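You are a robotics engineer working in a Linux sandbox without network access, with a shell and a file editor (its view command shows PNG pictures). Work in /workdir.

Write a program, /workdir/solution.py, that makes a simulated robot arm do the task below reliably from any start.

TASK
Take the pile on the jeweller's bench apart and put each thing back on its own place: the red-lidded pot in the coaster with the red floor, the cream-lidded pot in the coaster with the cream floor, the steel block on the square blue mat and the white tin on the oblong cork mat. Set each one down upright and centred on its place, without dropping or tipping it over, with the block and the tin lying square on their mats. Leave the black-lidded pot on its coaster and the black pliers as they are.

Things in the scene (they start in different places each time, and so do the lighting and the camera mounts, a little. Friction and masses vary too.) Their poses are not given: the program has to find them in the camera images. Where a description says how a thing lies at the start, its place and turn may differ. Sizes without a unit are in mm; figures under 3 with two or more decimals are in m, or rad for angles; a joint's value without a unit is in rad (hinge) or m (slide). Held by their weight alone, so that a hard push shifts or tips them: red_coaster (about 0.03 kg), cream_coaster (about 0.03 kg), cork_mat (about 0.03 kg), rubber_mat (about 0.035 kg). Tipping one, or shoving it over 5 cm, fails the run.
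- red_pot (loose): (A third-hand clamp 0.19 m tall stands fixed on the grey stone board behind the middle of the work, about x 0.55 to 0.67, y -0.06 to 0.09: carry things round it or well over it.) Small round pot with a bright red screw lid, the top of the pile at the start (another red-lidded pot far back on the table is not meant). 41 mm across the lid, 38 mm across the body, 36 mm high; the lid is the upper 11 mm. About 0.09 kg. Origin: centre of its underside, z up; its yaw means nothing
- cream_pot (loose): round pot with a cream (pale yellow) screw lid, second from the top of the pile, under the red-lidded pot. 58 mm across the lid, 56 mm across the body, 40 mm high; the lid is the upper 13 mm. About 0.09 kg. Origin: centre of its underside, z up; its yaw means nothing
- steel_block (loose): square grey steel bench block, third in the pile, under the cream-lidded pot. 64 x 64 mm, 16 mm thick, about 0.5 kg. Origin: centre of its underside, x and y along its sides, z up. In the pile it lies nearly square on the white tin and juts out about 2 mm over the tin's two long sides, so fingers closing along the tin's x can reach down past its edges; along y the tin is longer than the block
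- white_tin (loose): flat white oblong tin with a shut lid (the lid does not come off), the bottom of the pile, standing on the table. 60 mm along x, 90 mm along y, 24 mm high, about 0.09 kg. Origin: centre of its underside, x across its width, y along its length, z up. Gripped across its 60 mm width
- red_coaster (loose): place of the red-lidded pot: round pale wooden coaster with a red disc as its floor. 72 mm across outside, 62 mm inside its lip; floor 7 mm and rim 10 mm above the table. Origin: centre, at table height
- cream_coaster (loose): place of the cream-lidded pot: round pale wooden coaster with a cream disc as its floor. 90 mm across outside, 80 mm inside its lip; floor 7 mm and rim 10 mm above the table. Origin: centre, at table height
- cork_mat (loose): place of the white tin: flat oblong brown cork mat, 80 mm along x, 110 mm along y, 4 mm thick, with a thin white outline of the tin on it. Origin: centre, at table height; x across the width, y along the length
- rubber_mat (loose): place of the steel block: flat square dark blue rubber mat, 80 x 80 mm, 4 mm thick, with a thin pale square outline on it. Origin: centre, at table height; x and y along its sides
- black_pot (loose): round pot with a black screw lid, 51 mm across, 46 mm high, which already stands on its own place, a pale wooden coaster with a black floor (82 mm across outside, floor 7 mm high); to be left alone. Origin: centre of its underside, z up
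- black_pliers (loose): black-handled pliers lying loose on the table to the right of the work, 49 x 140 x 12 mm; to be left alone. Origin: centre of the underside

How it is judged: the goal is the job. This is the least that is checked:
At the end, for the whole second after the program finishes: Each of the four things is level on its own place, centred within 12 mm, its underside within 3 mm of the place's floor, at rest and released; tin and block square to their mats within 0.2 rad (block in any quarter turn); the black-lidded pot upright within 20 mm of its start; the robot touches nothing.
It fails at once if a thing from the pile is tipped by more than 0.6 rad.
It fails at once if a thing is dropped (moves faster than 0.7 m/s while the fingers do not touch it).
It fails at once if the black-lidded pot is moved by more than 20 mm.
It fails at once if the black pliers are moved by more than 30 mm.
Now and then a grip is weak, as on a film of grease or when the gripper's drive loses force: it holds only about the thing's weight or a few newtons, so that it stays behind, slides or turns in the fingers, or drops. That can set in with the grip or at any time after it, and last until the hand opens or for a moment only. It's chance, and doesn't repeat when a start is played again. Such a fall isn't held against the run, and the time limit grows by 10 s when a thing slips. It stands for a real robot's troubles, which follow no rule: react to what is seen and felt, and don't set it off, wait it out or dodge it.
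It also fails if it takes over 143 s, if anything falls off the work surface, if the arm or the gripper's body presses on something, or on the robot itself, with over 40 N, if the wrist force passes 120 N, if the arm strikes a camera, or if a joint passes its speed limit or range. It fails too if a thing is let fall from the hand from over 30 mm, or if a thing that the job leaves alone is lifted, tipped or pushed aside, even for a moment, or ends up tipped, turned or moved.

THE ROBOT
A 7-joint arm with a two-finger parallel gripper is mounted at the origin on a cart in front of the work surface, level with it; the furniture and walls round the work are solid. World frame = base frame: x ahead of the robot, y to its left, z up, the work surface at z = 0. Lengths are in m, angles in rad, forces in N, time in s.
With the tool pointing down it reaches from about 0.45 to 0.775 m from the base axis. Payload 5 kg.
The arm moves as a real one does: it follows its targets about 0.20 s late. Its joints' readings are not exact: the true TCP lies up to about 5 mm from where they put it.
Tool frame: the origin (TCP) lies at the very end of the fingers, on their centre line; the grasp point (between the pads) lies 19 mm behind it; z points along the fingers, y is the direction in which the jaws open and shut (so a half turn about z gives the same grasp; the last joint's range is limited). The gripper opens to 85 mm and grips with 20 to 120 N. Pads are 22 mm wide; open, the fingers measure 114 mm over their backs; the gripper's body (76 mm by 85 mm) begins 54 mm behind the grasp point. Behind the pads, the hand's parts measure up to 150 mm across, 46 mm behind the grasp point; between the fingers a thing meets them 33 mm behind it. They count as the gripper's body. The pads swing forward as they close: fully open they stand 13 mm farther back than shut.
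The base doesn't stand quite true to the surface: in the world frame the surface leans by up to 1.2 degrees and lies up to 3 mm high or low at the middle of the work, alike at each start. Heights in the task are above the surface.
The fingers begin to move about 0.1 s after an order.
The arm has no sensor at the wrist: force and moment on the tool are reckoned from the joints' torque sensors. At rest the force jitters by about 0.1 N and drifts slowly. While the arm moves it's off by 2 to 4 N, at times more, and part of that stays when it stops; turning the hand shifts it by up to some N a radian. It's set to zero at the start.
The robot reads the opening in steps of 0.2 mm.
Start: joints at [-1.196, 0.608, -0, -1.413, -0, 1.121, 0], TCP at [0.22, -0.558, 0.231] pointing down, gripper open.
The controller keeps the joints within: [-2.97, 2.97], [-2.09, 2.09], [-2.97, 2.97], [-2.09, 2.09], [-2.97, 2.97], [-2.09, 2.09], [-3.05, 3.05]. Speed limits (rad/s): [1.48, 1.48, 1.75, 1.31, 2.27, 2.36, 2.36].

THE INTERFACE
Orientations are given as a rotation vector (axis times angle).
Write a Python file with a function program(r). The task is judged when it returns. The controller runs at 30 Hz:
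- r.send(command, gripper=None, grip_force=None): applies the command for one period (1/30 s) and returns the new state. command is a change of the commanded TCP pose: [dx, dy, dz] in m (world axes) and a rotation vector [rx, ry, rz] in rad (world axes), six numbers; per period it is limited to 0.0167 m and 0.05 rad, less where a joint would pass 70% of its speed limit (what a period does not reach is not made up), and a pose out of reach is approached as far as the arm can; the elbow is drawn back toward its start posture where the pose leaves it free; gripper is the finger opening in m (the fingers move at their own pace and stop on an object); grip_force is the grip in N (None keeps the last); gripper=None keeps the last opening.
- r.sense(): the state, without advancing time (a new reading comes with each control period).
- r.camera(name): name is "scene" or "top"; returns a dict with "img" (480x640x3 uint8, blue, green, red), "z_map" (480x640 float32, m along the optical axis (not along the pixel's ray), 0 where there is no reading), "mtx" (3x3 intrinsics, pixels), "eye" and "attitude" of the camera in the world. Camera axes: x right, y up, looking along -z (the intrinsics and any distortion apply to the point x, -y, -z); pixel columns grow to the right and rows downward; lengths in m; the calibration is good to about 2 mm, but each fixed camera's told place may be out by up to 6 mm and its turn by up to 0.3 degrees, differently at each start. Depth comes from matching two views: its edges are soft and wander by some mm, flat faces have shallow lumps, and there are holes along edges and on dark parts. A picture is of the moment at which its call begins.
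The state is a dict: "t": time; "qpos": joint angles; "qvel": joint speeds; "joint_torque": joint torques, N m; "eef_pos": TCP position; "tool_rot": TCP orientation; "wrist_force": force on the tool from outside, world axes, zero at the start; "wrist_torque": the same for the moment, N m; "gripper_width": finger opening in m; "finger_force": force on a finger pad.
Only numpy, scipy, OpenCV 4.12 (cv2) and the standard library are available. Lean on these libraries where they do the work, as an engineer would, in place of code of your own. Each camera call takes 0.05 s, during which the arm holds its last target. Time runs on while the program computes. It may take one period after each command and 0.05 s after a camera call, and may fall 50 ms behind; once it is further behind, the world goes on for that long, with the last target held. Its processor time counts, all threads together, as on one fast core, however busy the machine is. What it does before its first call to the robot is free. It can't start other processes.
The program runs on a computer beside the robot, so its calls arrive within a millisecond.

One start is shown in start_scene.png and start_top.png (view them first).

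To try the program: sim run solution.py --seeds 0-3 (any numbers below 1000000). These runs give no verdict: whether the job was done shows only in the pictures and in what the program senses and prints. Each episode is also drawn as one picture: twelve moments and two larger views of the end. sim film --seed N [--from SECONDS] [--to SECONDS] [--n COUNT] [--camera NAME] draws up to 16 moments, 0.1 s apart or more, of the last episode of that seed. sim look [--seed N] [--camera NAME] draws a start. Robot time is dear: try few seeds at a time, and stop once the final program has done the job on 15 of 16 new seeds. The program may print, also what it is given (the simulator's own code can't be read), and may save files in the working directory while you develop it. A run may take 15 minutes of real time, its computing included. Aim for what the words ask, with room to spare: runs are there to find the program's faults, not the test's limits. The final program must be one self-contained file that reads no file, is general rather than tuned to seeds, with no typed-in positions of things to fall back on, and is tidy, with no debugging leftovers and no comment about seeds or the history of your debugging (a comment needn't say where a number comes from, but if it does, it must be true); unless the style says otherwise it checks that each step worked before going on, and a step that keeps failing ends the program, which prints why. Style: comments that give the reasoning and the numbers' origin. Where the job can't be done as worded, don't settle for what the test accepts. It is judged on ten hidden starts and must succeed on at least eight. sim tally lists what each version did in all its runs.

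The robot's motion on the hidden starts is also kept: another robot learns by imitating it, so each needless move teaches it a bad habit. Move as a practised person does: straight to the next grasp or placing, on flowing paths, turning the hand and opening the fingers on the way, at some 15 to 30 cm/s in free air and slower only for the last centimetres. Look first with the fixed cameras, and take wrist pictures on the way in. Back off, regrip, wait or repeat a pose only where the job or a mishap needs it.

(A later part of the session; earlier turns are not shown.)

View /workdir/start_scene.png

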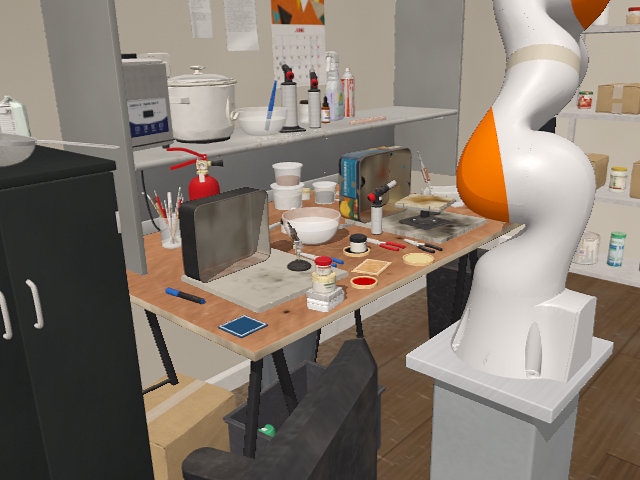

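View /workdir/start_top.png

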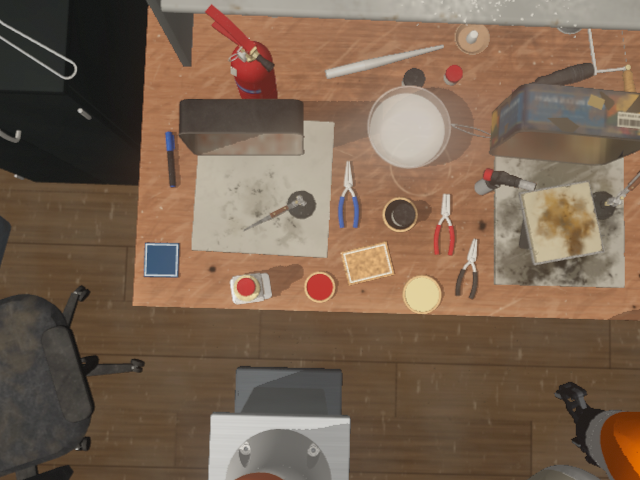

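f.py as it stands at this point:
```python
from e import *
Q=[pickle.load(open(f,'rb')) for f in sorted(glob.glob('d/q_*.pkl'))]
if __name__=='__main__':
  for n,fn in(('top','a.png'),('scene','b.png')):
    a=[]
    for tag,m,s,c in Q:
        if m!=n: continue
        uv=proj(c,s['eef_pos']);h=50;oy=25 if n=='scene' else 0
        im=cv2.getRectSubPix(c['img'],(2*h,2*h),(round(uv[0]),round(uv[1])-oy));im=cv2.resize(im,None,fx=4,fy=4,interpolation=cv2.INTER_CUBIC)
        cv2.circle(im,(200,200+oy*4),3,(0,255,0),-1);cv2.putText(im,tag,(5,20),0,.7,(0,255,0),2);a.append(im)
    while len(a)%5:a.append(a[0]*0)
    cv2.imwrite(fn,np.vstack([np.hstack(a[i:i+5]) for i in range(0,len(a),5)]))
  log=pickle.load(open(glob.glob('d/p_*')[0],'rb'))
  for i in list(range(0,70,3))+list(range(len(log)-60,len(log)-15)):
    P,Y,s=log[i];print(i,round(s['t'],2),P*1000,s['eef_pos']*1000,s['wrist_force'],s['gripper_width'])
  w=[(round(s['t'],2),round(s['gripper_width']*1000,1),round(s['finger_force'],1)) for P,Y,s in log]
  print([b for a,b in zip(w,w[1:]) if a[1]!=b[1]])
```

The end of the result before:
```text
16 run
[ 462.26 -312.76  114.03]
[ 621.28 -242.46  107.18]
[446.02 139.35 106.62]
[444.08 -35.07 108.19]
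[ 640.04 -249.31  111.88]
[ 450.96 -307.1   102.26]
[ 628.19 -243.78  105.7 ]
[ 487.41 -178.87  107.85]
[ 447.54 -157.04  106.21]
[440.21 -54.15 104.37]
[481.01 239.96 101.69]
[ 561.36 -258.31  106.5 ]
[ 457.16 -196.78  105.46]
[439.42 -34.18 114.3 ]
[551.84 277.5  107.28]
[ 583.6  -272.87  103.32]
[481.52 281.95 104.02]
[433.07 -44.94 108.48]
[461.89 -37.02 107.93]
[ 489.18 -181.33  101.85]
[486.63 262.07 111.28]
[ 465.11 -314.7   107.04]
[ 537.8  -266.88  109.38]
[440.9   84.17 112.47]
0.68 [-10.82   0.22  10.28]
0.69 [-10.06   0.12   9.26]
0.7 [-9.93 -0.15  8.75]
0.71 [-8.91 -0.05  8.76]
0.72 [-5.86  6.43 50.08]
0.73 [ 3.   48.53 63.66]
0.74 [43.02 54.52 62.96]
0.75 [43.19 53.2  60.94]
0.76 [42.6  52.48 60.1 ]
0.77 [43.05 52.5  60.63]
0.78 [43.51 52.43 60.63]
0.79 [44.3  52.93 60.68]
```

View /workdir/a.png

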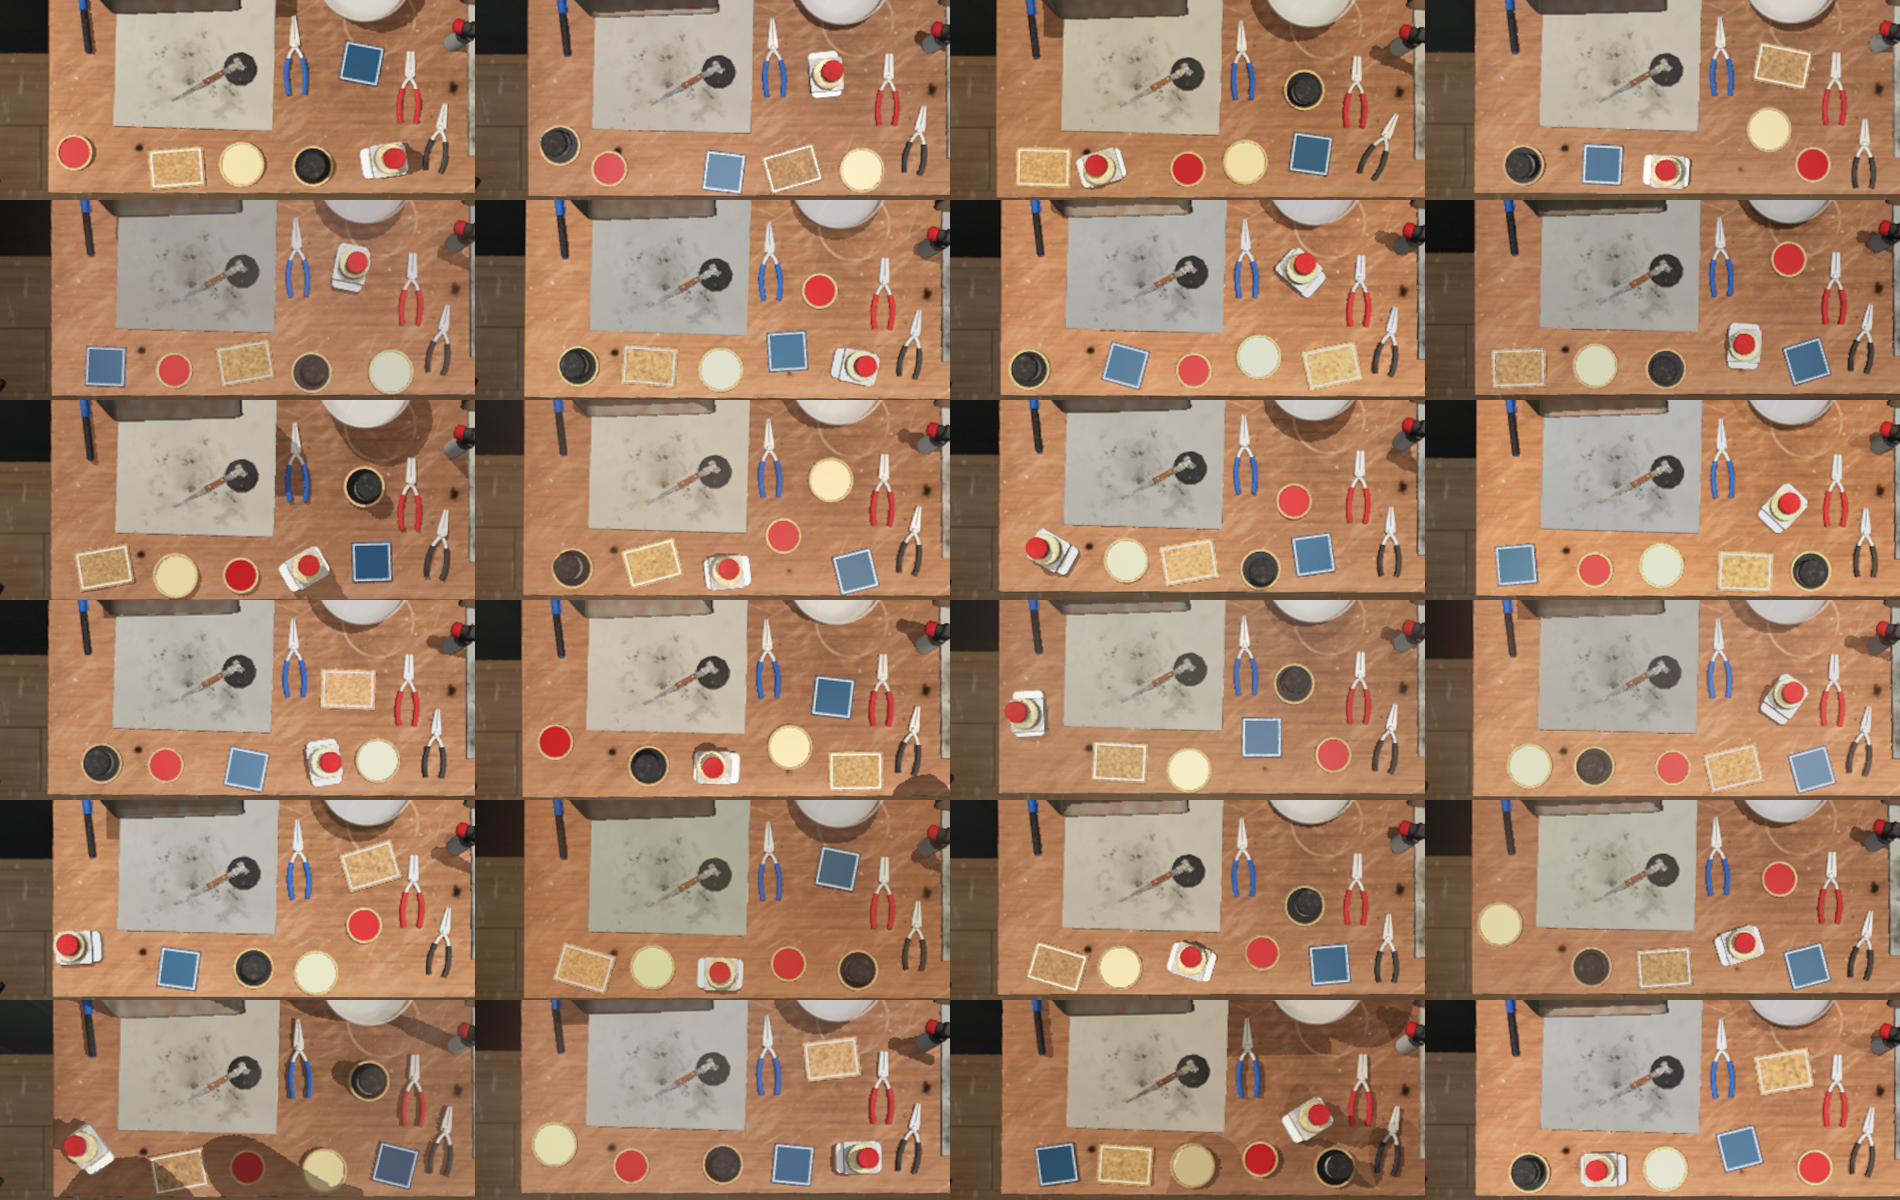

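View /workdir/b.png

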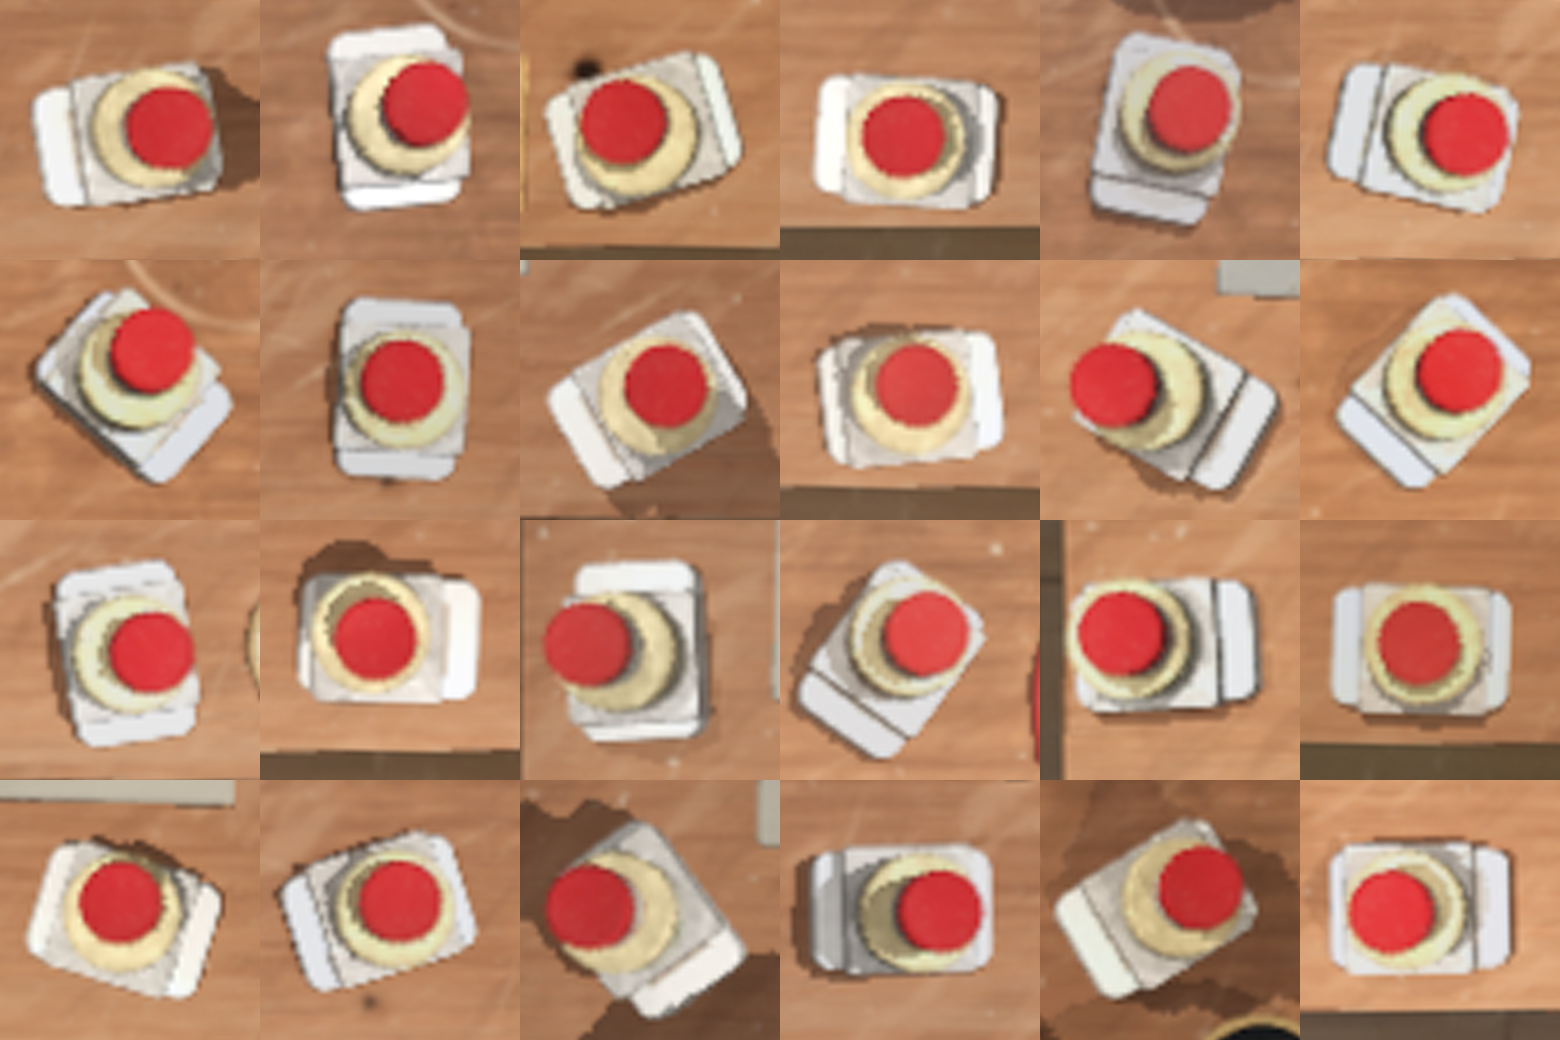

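```bash
cd /workdir; cat > h.py <<'E'
from f import *
a=[]
for i in (0,3,21):
  for n,box in(('top',(350,70,470,190)),('scene',(262,170,382,290))):
    c=D[i][n][0];im=cv2.resize(c['img'][box[1]:box[3],box[0]:box[2]],None,fx=5,fy=5,interpolation=cv2.INTER_CUBIC)
    t=np.linspace(0,6.28,40)
    for h,col in((.075,(0,255,0)),(.09,(255,0,0))):
        uv=proj(c,np.c_[.812+.093*np.cos(t),-.272+.093*np.sin(t),t*0+h])
        for p in (uv-box[:2]+.5)*5: cv2.circle(im,tuple(p.astype(int)),2,col,-1)
    a.append(im)
cv2.imwrite('a.png',np.hstack([np.vstack(a[i:i+2]) for i in(0,2,4)]))
# side view of hand in tool coordinates
a=[]
for k in (23,27,29,31,33,35):
    tag,n,s,c=Q[k];M=R.from_rotvec(s['tool_rot']).as_matrix()
    Z,Y=np.meshgrid(np.arange(-.19,.01,.00025),np.arange(-.08,.08,.00025),indexing='ij')
    ax=1 if k!=27 else 0
    P=s['eef_pos']+Y[...,None]*M[:,ax]+Z[...,None]*M[:,2]
    uv=proj(c,P).astype(np.float32);im=cv2.remap(c['img'],uv[...,0],uv[...,1],cv2.INTER_CUBIC);im=(255*(im/255.)**.6).astype(np.uint8)
    im[::40,::4]=(0,255,0);im[::4,::40]=(0,255,0);a.append(im)
cv2.imwrite('b.png',np.vstack([np.hstack(a[:3]),np.hstack(a[3:])]))
E
python3 h.py
```

View /workdir/a.png

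View /workdir/b.png

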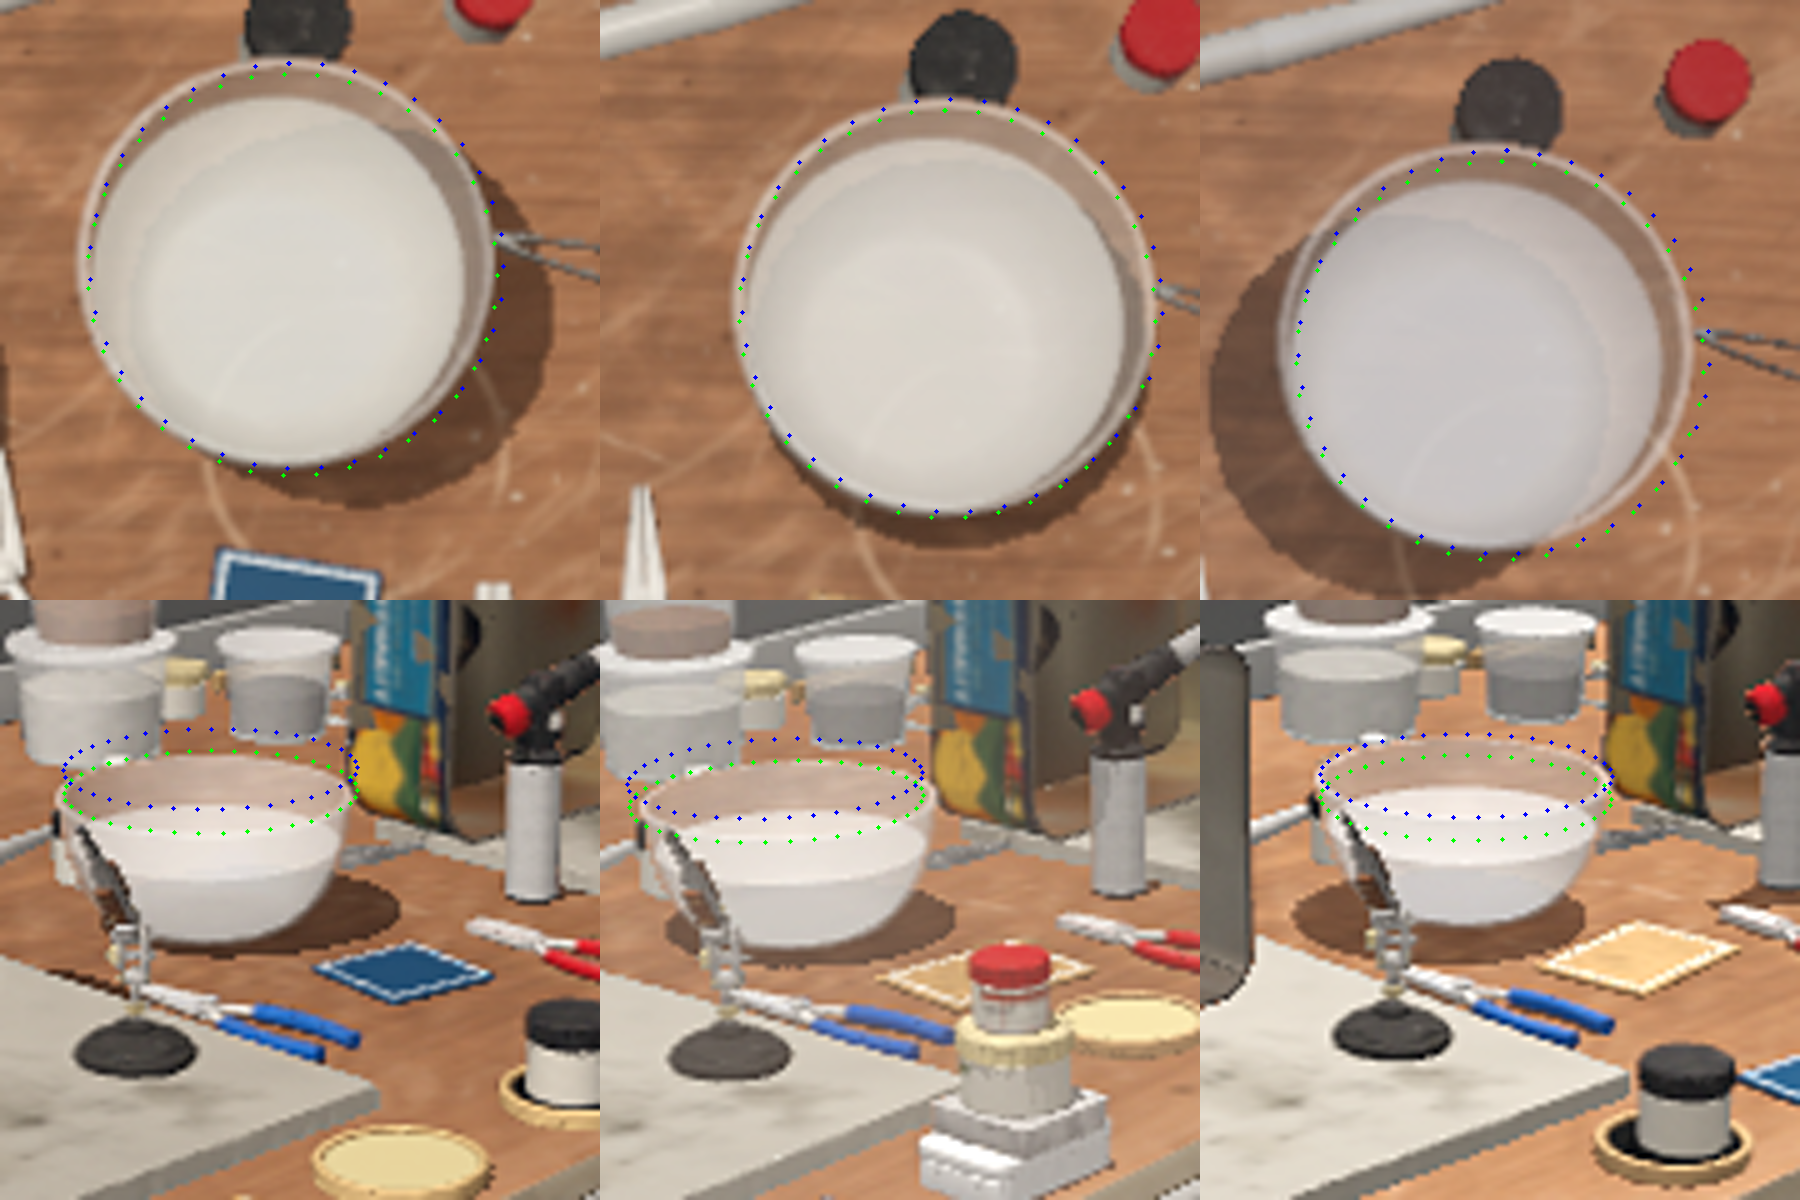

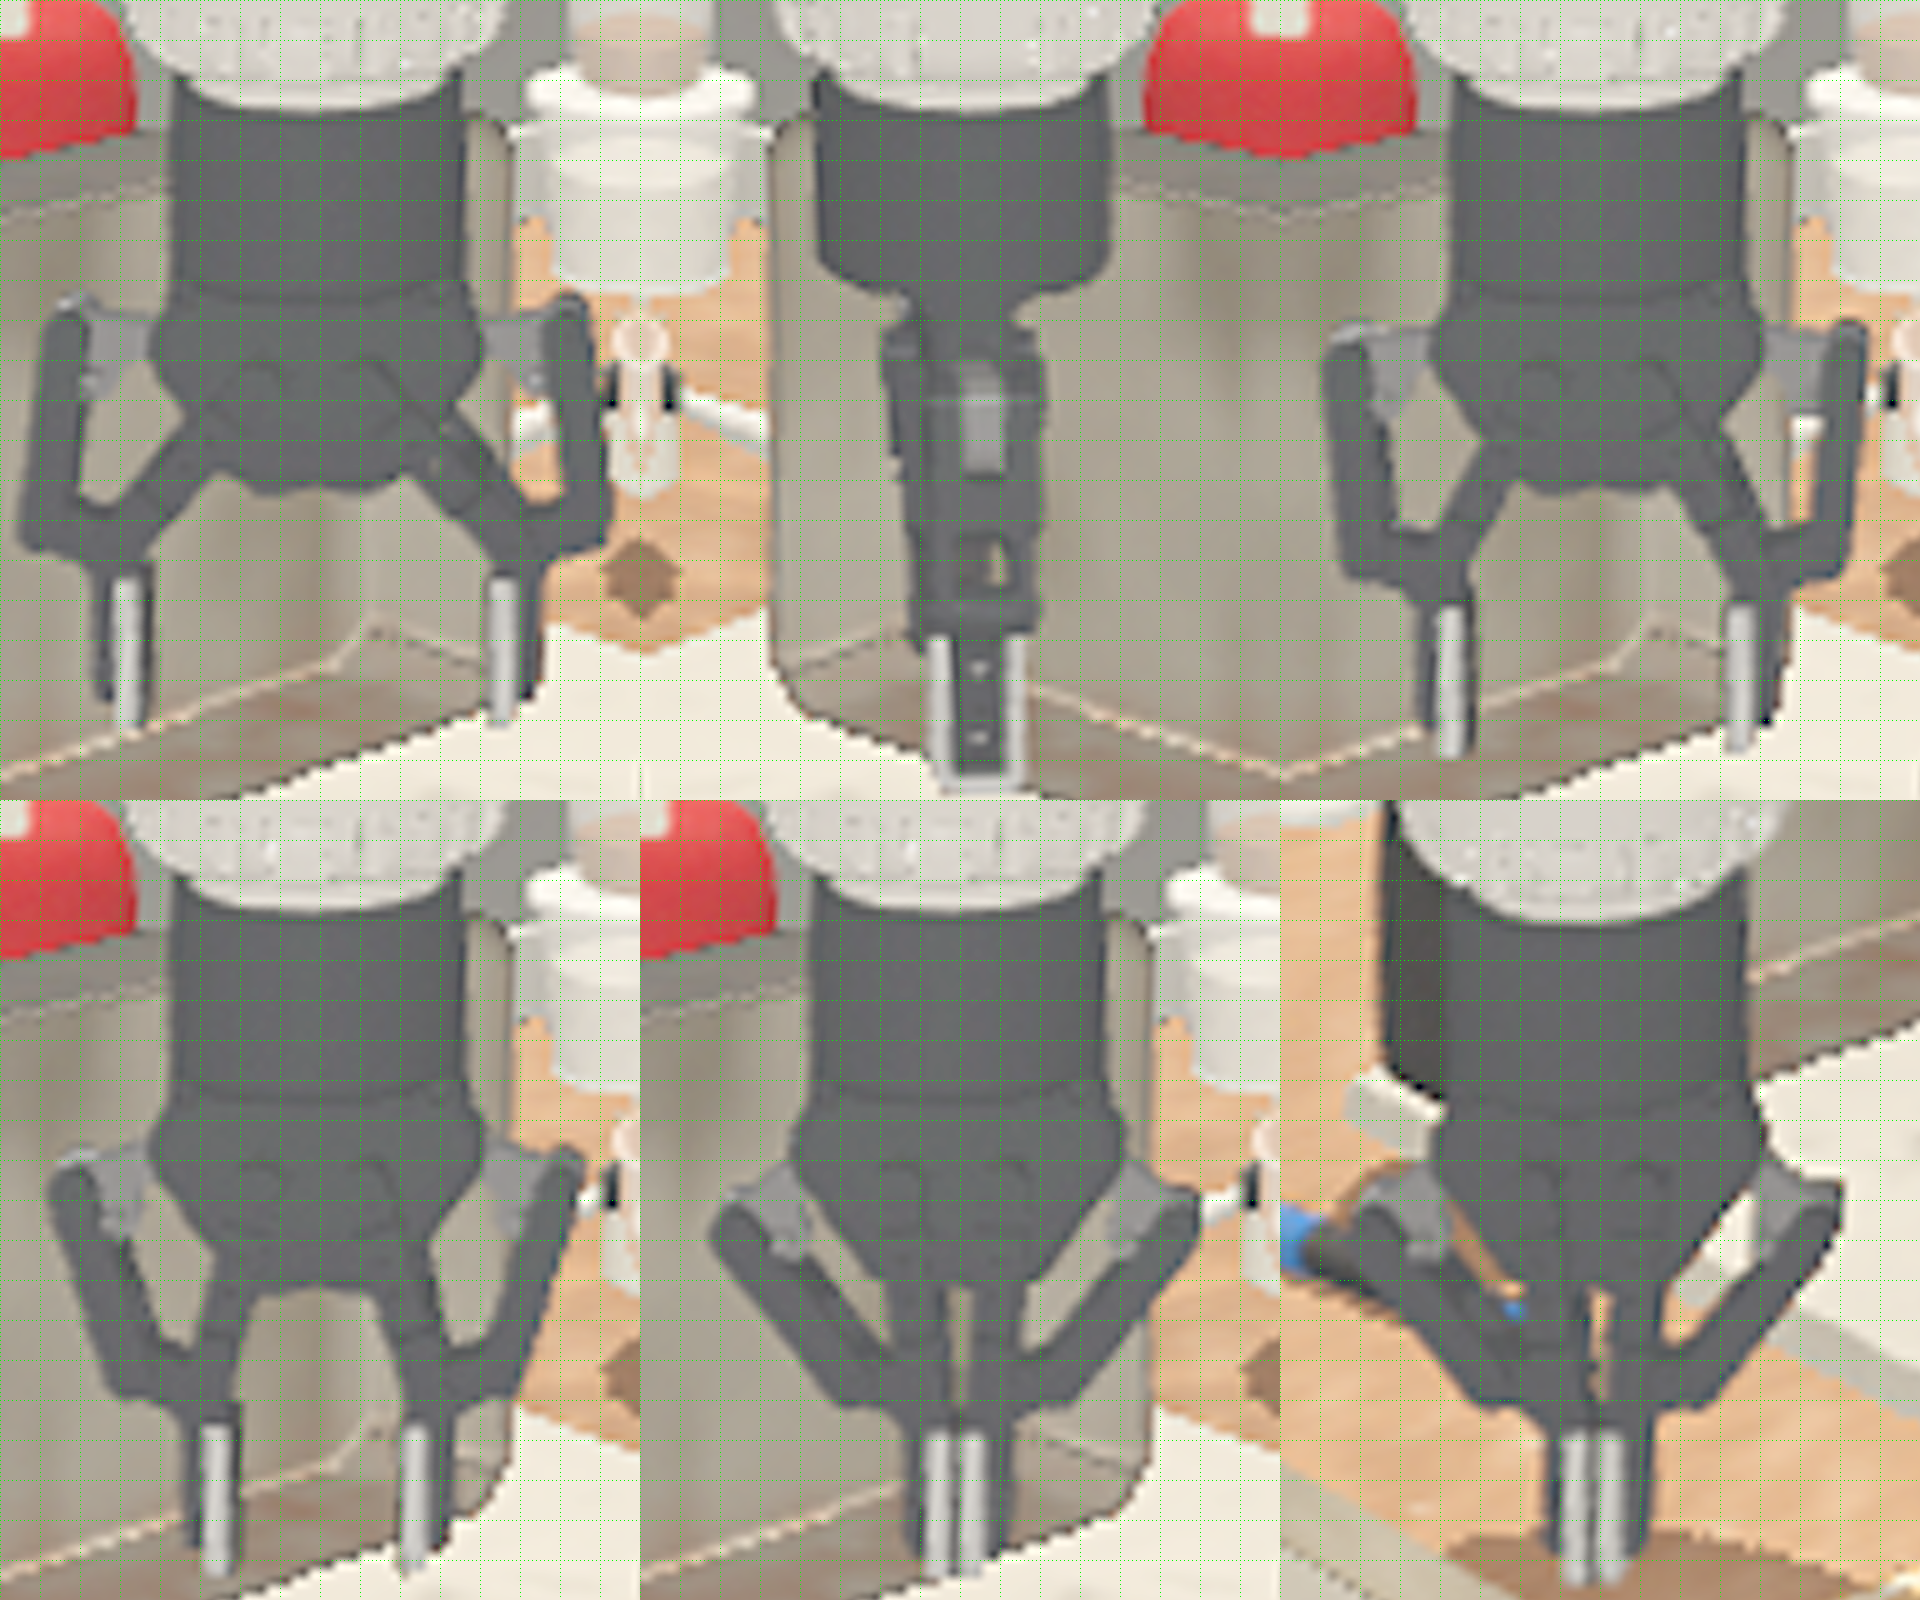

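```bash
cd /workdir; cat > part1.py <<'E'
"""Unstack the pile on the jeweller's bench and put each thing on its own place.

Seeing.  The top camera finds things and places: roughly by colour, then finely by fitting
their known outlines.  The stated errors of cameras and arm add up to more than the 10 mm
that the open fingers have on either side of the block, so both cameras are tied to the arm's
own readings by fitting the hand's silhouette, at the start and on the way to the pile.

Moving.  Each move is one rounded arc, as low as the things under it allow.  Each step is
checked by feel (opening, touch-down height) and by sight; a thing that slips is looked for
and picked up again.

Lengths are in m.  "height" is above the bench's surface, "z" is the world's coordinate.
"""
from dataclasses import dataclass

import cv2
import numpy as np
from scipy.optimize import least_squares
from scipy.spatial.transform import Rotation

cv2.setNumThreads(1)        # all threads' time is charged, so more of them gain nothing
MM = 0.001


class Failure(Exception):
    """The job cannot go on; the message says why."""


def turn2d(yaw):
    return np.array([[np.cos(yaw), -np.sin(yaw)], [np.sin(yaw), np.cos(yaw)]])


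def wrap(angle, period):
    """The equivalent angle nearest to zero."""
    return (angle + period / 2) % period - period / 2


# ---------------------------------------------------------------- things and places

@dataclass(eq=False)
class Item:
    """An upright prism with rounded corners (a disc if they meet), and where it stands."""
    name: str
    half: tuple             # half sizes along its x and y
    corner: float           # corner radius
    tall: float             # to its top; for a place, to the floor that things stand on
    symmetry: float = 0.0   # the turn that maps it onto itself, 0 if round
    band: float = 0.0       # depth of the side that shows under the top as part of the outline
    xy: np.ndarray = None
    yaw: float = 0.0
    base: float = 0.0       # height of its underside

    @property
    def top(self):
        return self.base + self.tall

    def outline(self, count=72):
        """Evenly spaced points round it and their outward normals, in its own frame."""
        angle = (np.arange(64) + 0.5) * np.pi / 32
        ray = np.c_[np.cos(angle), np.sin(angle)]
        ring = np.sign(ray) * (np.array(self.half) - self.corner) + self.corner * ray
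        ring, ray = np.vstack([ring, ring[:1]]), np.vstack([ray, ray[:1]])
        run = np.r_[0, np.cumsum(np.linalg.norm(np.diff(ring, axis=0), axis=1))]
        at = np.linspace(0, run[-1], count, endpoint=False)
        return [np.c_[np.interp(at, run, v[:, 0]), np.interp(at, run, v[:, 1])] for v in (ring, ray)]

    def distance(self, xy):
        """Signed distance of points from its footprint (negative inside)."""
        q = np.abs((xy - self.xy) @ turn2d(self.yaw)) - (np.array(self.half) - self.corner)
        return np.linalg.norm(np.maximum(q, 0), axis=-1) + np.minimum(q.max(-1), 0) - self.corner


def disc(name, across, tall, band):
    return Item(name, (across / 2 * MM,) * 2, across / 2 * MM, tall * MM, band=band * MM)


def oblong(name, x, y, corner, tall, band=0):
    return Item(name, (x / 2 * MM, y / 2 * MM), corner * MM, tall * MM,
                symmetry=np.pi / 2 if x == y else np.pi, band=band * MM)


def make_items():
    """The pile from the top down, and each thing's place.

    Sizes are the task's; corner radii and the mats' drawn outlines (which are what is
    fitted) were measured in the top camera's pictures.  A coaster is fitted by its floor,
    whose near edge is hidden by the lip 3 mm above it: hence the negative band.
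    """
    things = [disc("red pot", 41, 36, 11), disc("cream pot", 58, 40, 13),
              oblong("steel block", 64, 64, 2, 16), oblong("white tin", 60, 90, 8, 24)]
    places = [disc("red coaster", 62, 7, -3), disc("cream coaster", 80, 7, -3),
              oblong("blue mat", 72, 72, 1, 4), oblong("cork mat", 70, 100, 1, 4)]
    return things, places


# ---------------------------------------------------------------- pictures

@dataclass
class Camera:
    mtx: np.ndarray
    eye: np.ndarray
    rot: np.ndarray         # columns: the camera's axes in the world

    def corrected(self, fix):
        """This camera shifted by fix[:3] and turned by fix[3:]."""
        return Camera(self.mtx, self.eye + fix[:3], Rotation.from_rotvec(fix[3:]).as_matrix() @ self.rot)

    def project(self, points):
        q = (points - self.eye) @ self.rot
        return q[..., :2] / q[..., 2:] * [-self.mtx[0, 0], self.mtx[1, 1]] + self.mtx[:2, 2]

    def rays(self, pixels):
        """World directions through pixels, of unit length along the optical axis."""
        q = (pixels - self.mtx[:2, 2]) / [self.mtx[0, 0], -self.mtx[1, 1]]
        return np.concatenate([q, -np.ones_like(q[..., :1])], -1) @ self.rot.T


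@dataclass
class View:
    camera: Camera
    img: np.ndarray
    depth: np.ndarray

    def sample(self, picture, points, mode=cv2.INTER_LINEAR):
        """Values of a picture of this view at a 2-D array of world points."""
        return cv2.remap(picture, self.camera.project(points).astype(np.float32), None, mode)

    def cloud(self, step=2):
        """World points of every step-th pixel with a depth reading, and those pixels' colours."""
        row, col = np.nonzero(self.depth[::step, ::step])
        row, col = row * step, col * step
        points = self.camera.eye + self.camera.rays(np.c_[col, row]) * self.depth[row, col, None]
        return points, self.img[row, col]


def lift_to(plane, xy, height=0.0):
    """World points at a height above the plane z = a x + b y + c."""
    return np.concatenate([xy, (xy @ plane[:2] + plane[2] + height)[..., None]], -1)


def meet(camera, pixel, plane, height):
    """Where a pixel's ray comes down to a height above the plane."""
    ray, normal = camera.rays(pixel), np.r_[-plane[:2], 1.0]
    return (camera.eye + ray * (plane[2] + height - camera.eye @ normal) / (ray @ normal))[:2]


def hues(img):
    """log(red/green) and log(green/blue): a shadow scales all channels alike and drops out."""
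    log = np.log(img.astype(np.float32) + 4)
    return log[..., 2] - log[..., 1], log[..., 1] - log[..., 0]


ZOOM = 3        # patches are enlarged so that fits resolve a fraction of a pixel (2.3 mm)


def patch(img, low, high):
    """An enlarged patch, and the image pixel that the patch's pixel (0, 0) lies at."""
    low = np.floor(low)
    size = (np.ceil(high) - low).astype(int) + 1
    cut = cv2.getRectSubPix(img, tuple(size.tolist()), tuple(low + (size - 1) / 2))
    return cv2.resize(cut, None, fx=ZOOM, fy=ZOOM, interpolation=cv2.INTER_CUBIC), low - 0.5 + 0.5 / ZOOM


def outline_tensor(img, drawn):
    """Per pixel (Txx, Txy, Tyy), with n'Tn in 0..1 telling how clearly an outline of normal n runs there.

    An outline is a colour edge or, if drawn, a thin pale line.  The response levels off
    with contrast, so that a whole faint outline beats part of a strong one.
    """
    log = cv2.GaussianBlur(np.log(img.astype(np.float32) + 8), (0, 0), 0.5 * ZOOM)
    if drawn:       # blue sets the pale lines off best, from cork and from dark rubber
        blue = np.ascontiguousarray(log[..., 0])
        parts = [cv2.Sobel(blue, -1, i, 2 - i, scale=-ZOOM ** 2 / 4) for i in (2, 1, 0)]
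        size = np.abs(parts[0] + parts[2]) + 0.25
    else:
        gx, gy = (cv2.Sobel(log, -1, i, 1 - i, scale=ZOOM / 8) for i in (1, 0))
        parts = [cv2.transform(g, np.ones((1, 3))) for g in (gx * gx, gx * gy, gy * gy)]
        size = np.sqrt(parts[0] + parts[2]) + 0.12
        size *= size
    return cv2.merge([p / size for p in parts])


def fit_outline(view, plane, item, reach, turn=0.0, drawn=False):
    """Best (score, xy, yaw) of an item's outline within reach and turn of its present pose."""
    camera = view.camera
    ring, normals = item.outline()
    centre = lift_to(plane, item.xy, item.top)
    towards = (camera.eye - centre)[:2]
    pixel = camera.project(centre)
    jacobian = (camera.project(lift_to(plane, item.xy + MM * np.eye(2), item.top)) - pixel) / MM
    span = (np.hypot(*item.half) + reach + item.band) * np.abs(jacobian).sum(0).max() + 4
    img, origin = patch(view.img, pixel - span, pixel + span)
    tensor = outline_tensor(img, drawn)

    def search(xy, yaw, reach, step, turn, turn_step):
        line = np.arange(-round(reach / step), round(reach / step) + 1) * step
        shifts = np.stack(np.meshgrid(line, line), -1).reshape(-1, 2)
        moved = (shifts @ jacobian * ZOOM).astype(np.float32)[:, None]
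        best = (-np.inf, xy, yaw)
        for angle in yaw + np.arange(-round(turn / turn_step), round(turn / turn_step) + 1) * turn_step:
            out = normals @ turn2d(angle).T
            height = item.top - item.band * (out @ towards > 0)
            at = camera.project(lift_to(plane, xy + ring @ turn2d(angle).T, height))
            n = out @ np.linalg.inv(jacobian).T
            n /= np.linalg.norm(n, axis=1, keepdims=True)
            weight = np.c_[n[:, 0] ** 2, 2 * n[:, 0] * n[:, 1], n[:, 1] ** 2].astype(np.float32)
            values = cv2.remap(tensor, ((at - origin) * ZOOM).astype(np.float32) + moved, None, cv2.INTER_LINEAR)
            scores = values.reshape(len(shifts), -1) @ weight.ravel() / len(ring)
            if scores.max() > best[0]:
                best = (float(scores.max()), xy + shifts[scores.argmax()], angle)
        return best

    turn = turn if item.symmetry else 0.0
    _, xy, yaw = search(item.xy, item.yaw, reach, 1.5 * MM, turn, 0.05)
    return search(xy, yaw, 1.5 * MM, 0.3 * MM, min(turn, 0.04), 0.01)


# ---------------------------------------------------------------- the hand as a calibration mark

# The dark parts of one half of the open hand, measured in the scene camera's pictures: for
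# each, its half thickness and its corners (along the jaws, back from the TCP), in mm.
HAND_PARTS = [
    (15, [(0, 125), (37, 122), (42, 105), (34, 88), (25, 76), (15, 73), (0, 73)]),     # palm
    (13, [(57, 112), (67, 112), (74, 62), (62, 60)]),                                  # outer link
    (19, [(34, 88), (53, 64), (44, 56), (22, 78)]),                                    # inner link
    (13, [(74, 62), (55, 53), (44, 52), (50, 66), (62, 66)]),                          # knuckle
    (7, [(49, 52), (57, 52), (56, 17), (49, 17)]),                                     # finger
]
HAND_MARK = np.array([0, 0, -80 * MM])      # the middle of that silhouette, in the tool frame


def sight_hand(view, state, background=None):
    """(world point, pixel) of the open hand by the arm's readings and by the picture, or None.

    Against a picture of the background the hand is what has turned dark; without one it
    is what is colourless against the brown floor.
    """
    tool = Rotation.from_rotvec(state["tool_rot"]).as_matrix()
    solids = [view.camera.project(state["eef_pos"] + MM * np.array(
        [(x, side * y, -back) for y, back in corners for x in (-half, half)]) @ tool.T)
        for half, corners in HAND_PARTS for side in (-1, 1)]
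    slack = 10      # pixels: the cameras' stated errors come to 7 at most
    low, high = np.vstack(solids).min(0) - slack, np.vstack(solids).max(0) + slack
    img, origin = patch(view.img, low, high)
    shape = np.zeros(img.shape[:2], np.uint8)
    for solid in solids:
        hull = cv2.convexHull(np.round((solid - origin) * ZOOM * 16).astype(np.int32))
        cv2.fillConvexPoly(shape, hull, 1, shift=4)
    grey = cv2.cvtColor(img, cv2.COLOR_BGR2GRAY).astype(np.float32)
    dark = np.percentile(grey[shape > 0], 25)
    if background is None:
        colour = np.add(*hues(img))
        floor = np.median(colour[(colour > 0.25) & (colour < 1.2)])
        evidence = np.clip(1 - 2 * colour / floor, -1, 1) * (colour < 2 * floor) * (grey < 3 * dark + 60)
    else:
        before = cv2.cvtColor(patch(background, low, high)[0], cv2.COLOR_BGR2GRAY).astype(np.float32)
        evidence = np.clip(2 * (before - grey) / np.maximum(before - dark, 1) - 1, -1, 1)
        evidence *= np.clip((before - dark) / 40, 0, 1)         # dark on dark tells nothing
    edge = slack * ZOOM
    scores = cv2.matchTemplate(evidence.astype(np.float32), shape[edge:-edge, edge:-edge].astype(np.float32),
                               cv2.TM_CCORR) / shape.sum()
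    _, score, _, at = cv2.minMaxLoc(scores)
    shift = (np.array(at) - edge) / ZOOM
    DBG.append((score, shift, evidence, shape))
    if not score > 0.4 or np.abs(shift).max() >= slack - 1:
        return None
    mark = state["eef_pos"] + tool @ HAND_MARK
    return mark, view.camera.project(mark) + shift


# ---------------------------------------------------------------- the bench

GRID = 2 * MM       # cell of the map in which things are first looked for
REACH = (0.40, 0.78)


def within_reach(xy):
    radius = np.linalg.norm(xy, axis=-1)
    return (radius > REACH[0]) & (radius < REACH[1]) & (xy[..., 0] > 0.3)


def fit_plane(points):
    """The plane through most of the points."""
    design = np.c_[points[:, :2], np.ones(len(points))]
    return least_squares(lambda p: design @ p - points[:, 2], np.zeros(3), jac=lambda p: design,
                         loss="cauchy", f_scale=4 * MM).x


class Bench:
    """Where the surface, the things and their places are, in the frame of the arm's readings."""

    def __init__(self, robot):
        self.robot = robot
        self.things, self.places = make_items()
        self.told, self.cameras = {}, {}
        self.hand_sightings = []        # (camera's name, world point, pixel)
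        self.marks = []                 # (height, pixel in top, pixel in scene) of the places

    def look(self, name):
        shot = self.robot.camera(name)
        if name not in self.told:
            rot = Rotation.from_rotvec(shot["attitude"]).as_matrix()
            self.told[name] = self.cameras[name] = Camera(np.array(shot["mtx"]), np.array(shot["eye"]), rot)
        return View(self.cameras[name], shot["img"], shot["z_map"])

    def survey(self):
        """Find everything from the start pose, where the arm hides none of the work."""
        state = self.robot.sense()
        top, scene = self.look("top"), self.look("scene")
        self.background = scene.img
        points, colours = top.cloud()
        level = within_reach(points[:, :2]) & (np.abs(points[:, 2]) < 30 * MM)
        wood = [np.median(h) for h in hues(colours[level])]
        level &= np.abs(hues(colours)[0] - wood[0]) < 0.1
        self.plane = self.seen_plane = fit_plane(points[level][::4])
        self.find_items(top, wood)

        for place in self.places:
            score, xy, _ = fit_outline(scene, self.plane, place, 45 * MM, drawn=bool(place.symmetry))
            DBG.append((place.name, 'scene', score, (xy - place.xy) * 1000))
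            if score > 0.3:         # else hidden behind the pile or the black pot
                self.marks.append((place.top, top.camera.project(lift_to(self.plane, place.xy, place.top)),
                                   scene.camera.project(lift_to(self.plane, xy, place.top))))
        self.note_hand("top", sight_hand(top, state))

    def find_items(self, view, wood):
        """Colour gives each item's rough place, its outline the exact one."""
        cells = np.stack(np.meshgrid(np.arange(0.3, 0.82, GRID), np.arange(-0.6, 0.6, GRID), indexing="ij"), -1)
        flat = lift_to(self.plane, cells)
        # Hues count from the wood's, which takes out the colour of the light.
        redder, yellower = (h - w for h, w in zip(hues(view.sample(view.img, flat)), wood))
        depth = view.sample(view.depth, flat, cv2.INTER_NEAREST)
        plain = -((flat - view.camera.eye) @ view.camera.rot[:, 2])
        height = np.where(depth > 0, plain - depth, 0).astype(np.float32)
        height = cv2.medianBlur(height, 5)
        free = within_reach(cells) & (height > -30 * MM)

        def spot(item, mask, allowed):
            """Put the item where a patch of its size best fills the mask and stands alone in it."""
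            radius = np.sqrt(np.prod(item.half)) * (1.13 if item.symmetry else 1.0) / GRID
            r = np.hypot(*np.ogrid[-40:41, -40:41])
            inner, outer = r < radius, (r > radius + 3) & (r < radius + 8)
            score = cv2.filter2D(mask.astype(np.float32), -1, inner / inner.sum() - outer / outer.sum())
            best = np.unravel_index(np.where(allowed, score, 0).argmax(), score.shape)
            DBG.append((item.name, 'spot', score[best]))
            if score[best] < 0.3:
                raise Failure(f"the {item.name} is not to be seen")
            item.xy = meet(view.camera, view.camera.project(flat[best]), self.plane, item.top)
            return np.linalg.norm(cells - cells[best], axis=-1)

        def refine(item, reach, turn=0.0, drawn=False):
            score, item.xy, item.yaw = fit_outline(view, self.plane, item, reach, turn, drawn)
            DBG.append((item.name, 'fit', score))
            if score < 0.12:
                raise Failure(f"the outline of the {item.name} does not fit the picture")

        red, cream, block, tin = self.things
        for upper, lower in ((block, tin), (cream, block), (red, cream)):
            upper.base = lower.top
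        free &= spot(red, redder > 0.3, free & (np.abs(height - red.top) < 35 * MM)) > 60 * MM
        refine(red, 5 * MM)
        cream.xy = red.xy
        refine(cream, 9 * MM)
        tin.xy = cream.xy
        refine(tin, 14 * MM, np.pi / 2)
        block.xy, block.yaw = cream.xy, tin.yaw
        refine(block, 7 * MM, 0.1)

        free &= height < 25 * MM
        masks = (redder > 0.3, (redder < -0.2) & (redder + yellower > -0.85),
                 redder + yellower < -0.9, (yellower - redder > 0.15) & (redder < 0))
        for place, mask in zip(self.places, masks):
            free &= spot(place, mask, free) > 65 * MM
            refine(place, 12 * MM if place.symmetry else 4 * MM, place.symmetry / 2, drawn=bool(place.symmetry))

    def note_hand(self, name, sighting):
        if sighting is not None:
            self.hand_sightings.append((name, *sighting))
        self.calibrate()

    def calibrate(self):
        """Adjust both cameras and the surface to all that was seen, and move the items along.

        Each residual is divided by its expected spread: about half of the bounds that the
        task gives for the cameras' poses and the surface, and about a pixel for the fits.
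        """
        corners = lift_to(self.seen_plane, np.array([(x, y) for x in (0.42, 0.72) for y in (-0.35, 0.35)]))
        in_camera = (corners - self.told["top"].eye) @ self.told["top"].rot
        spread = np.r_[np.tile([3 * MM] * 3 + [0.002] * 3, 2), 6 * MM]

        def unpack(p):
            return {"top": self.told["top"].corrected(p[:6]), "scene": self.told["scene"].corrected(p[6:12])}, p[13:]

        def residuals(p):
            cameras, plane = unpack(p)
            seen = cameras["top"].eye + in_camera @ cameras["top"].rot.T
            out = [p[:13] / spread, [(plane @ [0.5, 0, 1]) / (4 * MM)],
                   (seen[:, 2] - lift_to(plane, seen[:, :2], p[12])[:, 2]) / MM]       # p[12]: bias of the depth
            for name, point, pixel in self.hand_sightings:
                out.append((cameras[name].project(point) - pixel) / 0.5)
            for height, above, aside in self.marks:
                point = lift_to(plane, meet(cameras["top"], above, plane, height), height)
                miss = (cameras["scene"].project(point) - aside) / 0.5
                out.append(miss / (1 + miss @ miss / 16) ** 0.4)        # a wrong fit counts little
            return np.concatenate(out)

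        fit = least_squares(residuals, np.r_[np.zeros(13), self.seen_plane], x_scale=MM, method="lm", ftol=1e-3)
        DBG.append(('res', fit.fun))
        cameras, plane = unpack(fit.x)
        for item in self.things + self.places:
            pixel = self.cameras["top"].project(lift_to(self.plane, item.xy, item.top))
            item.xy = meet(cameras["top"], pixel, plane, item.top)
        self.cameras, self.plane = cameras, plane
DBG=[]
E
cat > t1.py <<'E'
from f import *
import part1 as S, time
class Fake:
    def __init__(s,d):s.d=d
    def sense(s):return s.d['s']
    def camera(s,n):return s.d[n][0]
def draw(b,c,name,items,z=8):
    out=[]
    cam=b.cameras[name]
    for grp in items:
        p=cam.project(S.lift_to(b.plane,grp[-1].xy,grp[-1].top+.01*(len(grp)>1)*2));o=np.round(p)-30
        im=cv2.resize(cv2.getRectSubPix(c['img'],(61,61),tuple(o+30)),None,fx=z,fy=z,interpolation=cv2.INTER_CUBIC)
        for it,col in zip(grp,[(0,255,0),(255,0,0),(255,0,255),(0,128,0)]):
            r,_=it.outline(48);uv=cam.project(S.lift_to(b.plane,it.xy+r@S.turn2d(it.yaw).T,it.top))
            for q in (uv-o+.5)*z:cv2.circle(im,tuple(q.astype(int)),1,col,-1)
        out.append(im)
    return out
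if __name__=='__main__':
  A=[];B=[];H=[]
  for i,d in enumerate(D):
    S.DBG.clear();b=S.Bench(Fake(d));t=time.process_time();b.survey();t=time.process_time()-t
    g=lambda k:np.array([x[2] for x in S.DBG if isinstance(x[1],str) and x[1]==k])
    h=[x for x in S.DBG if len(x)==4 and not isinstance(x[0],str)][0]
    print(i,'%.2f'%t,g('spot'),g('fit'),g('scene'),'%.2f'%h[0],h[1],b.plane*1000,np.abs(S.DBG[-1][1][20:]).max().round(1))
    A+=draw(b,d['top'][0],'top',[b.things],5)
    if i%4==0:B.append(np.hstack(draw(b,d['top'][0],'top',[[p] for p in b.places],4)+draw(b,d['scene'][0],'scene',[[p] for p in b.places],4)))
    e=cv2.cvtColor((h[2]*127+128).astype(np.uint8),cv2.COLOR_GRAY2BGR);cs,_=cv2.findContours(h[3],cv2.RETR_LIST,cv2.CHAIN_APPROX_NONE);cv2.drawContours(e,cs,-1,(0,0,255),1,offset=tuple(np.round(h[1]*3).astype(int).tolist()));H.append(cv2.resize(e,(240,300)))
  cv2.imwrite('a.png',np.vstack([np.hstack(A[i:i+6]) for i in range(0,24,6)]));cv2.imwrite('b.png',np.vstack(B));cv2.imwrite('c.png',np.vstack([np.hstack(H[i:i+8]) for i in range(0,24,8)]))
E
python3 t1.py
```

```text
0 1.25 [1.   0.94 0.98 0.8  0.39] [0.67 0.46 0.51 0.5  0.69 0.41 0.64 0.51] [0.83 0.41 0.72 0.48] 0.56 [0.67 0.  ] [-4.03 15.03  1.74] 1.7
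Traceback (most recent call last):
  File "/workdir/t1.py", line 21, in <module>
    S.DBG.clear();b=S.Bench(Fake(d));t=time.process_time();b.survey();t=time.process_time()-t
                                                           ~~~~~~~~^^
  File "/workdir/part1.py", line 316, in survey
    self.find_items(top, wood)
    ~~~~~~~~~~~~~~~^^^^^^^^^^^
  File "/workdir/part1.py", line 373, in find_items
    free &= spot(place, mask, free) > 65 * MM
            ~~~~^^^^^^^^^^^^^^^^^^^
  File "/workdir/part1.py", line 347, in spot
    raise Failure(f"the {item.name} is not to be seen")
part1.Failure: the cork mat is not to be seen
```

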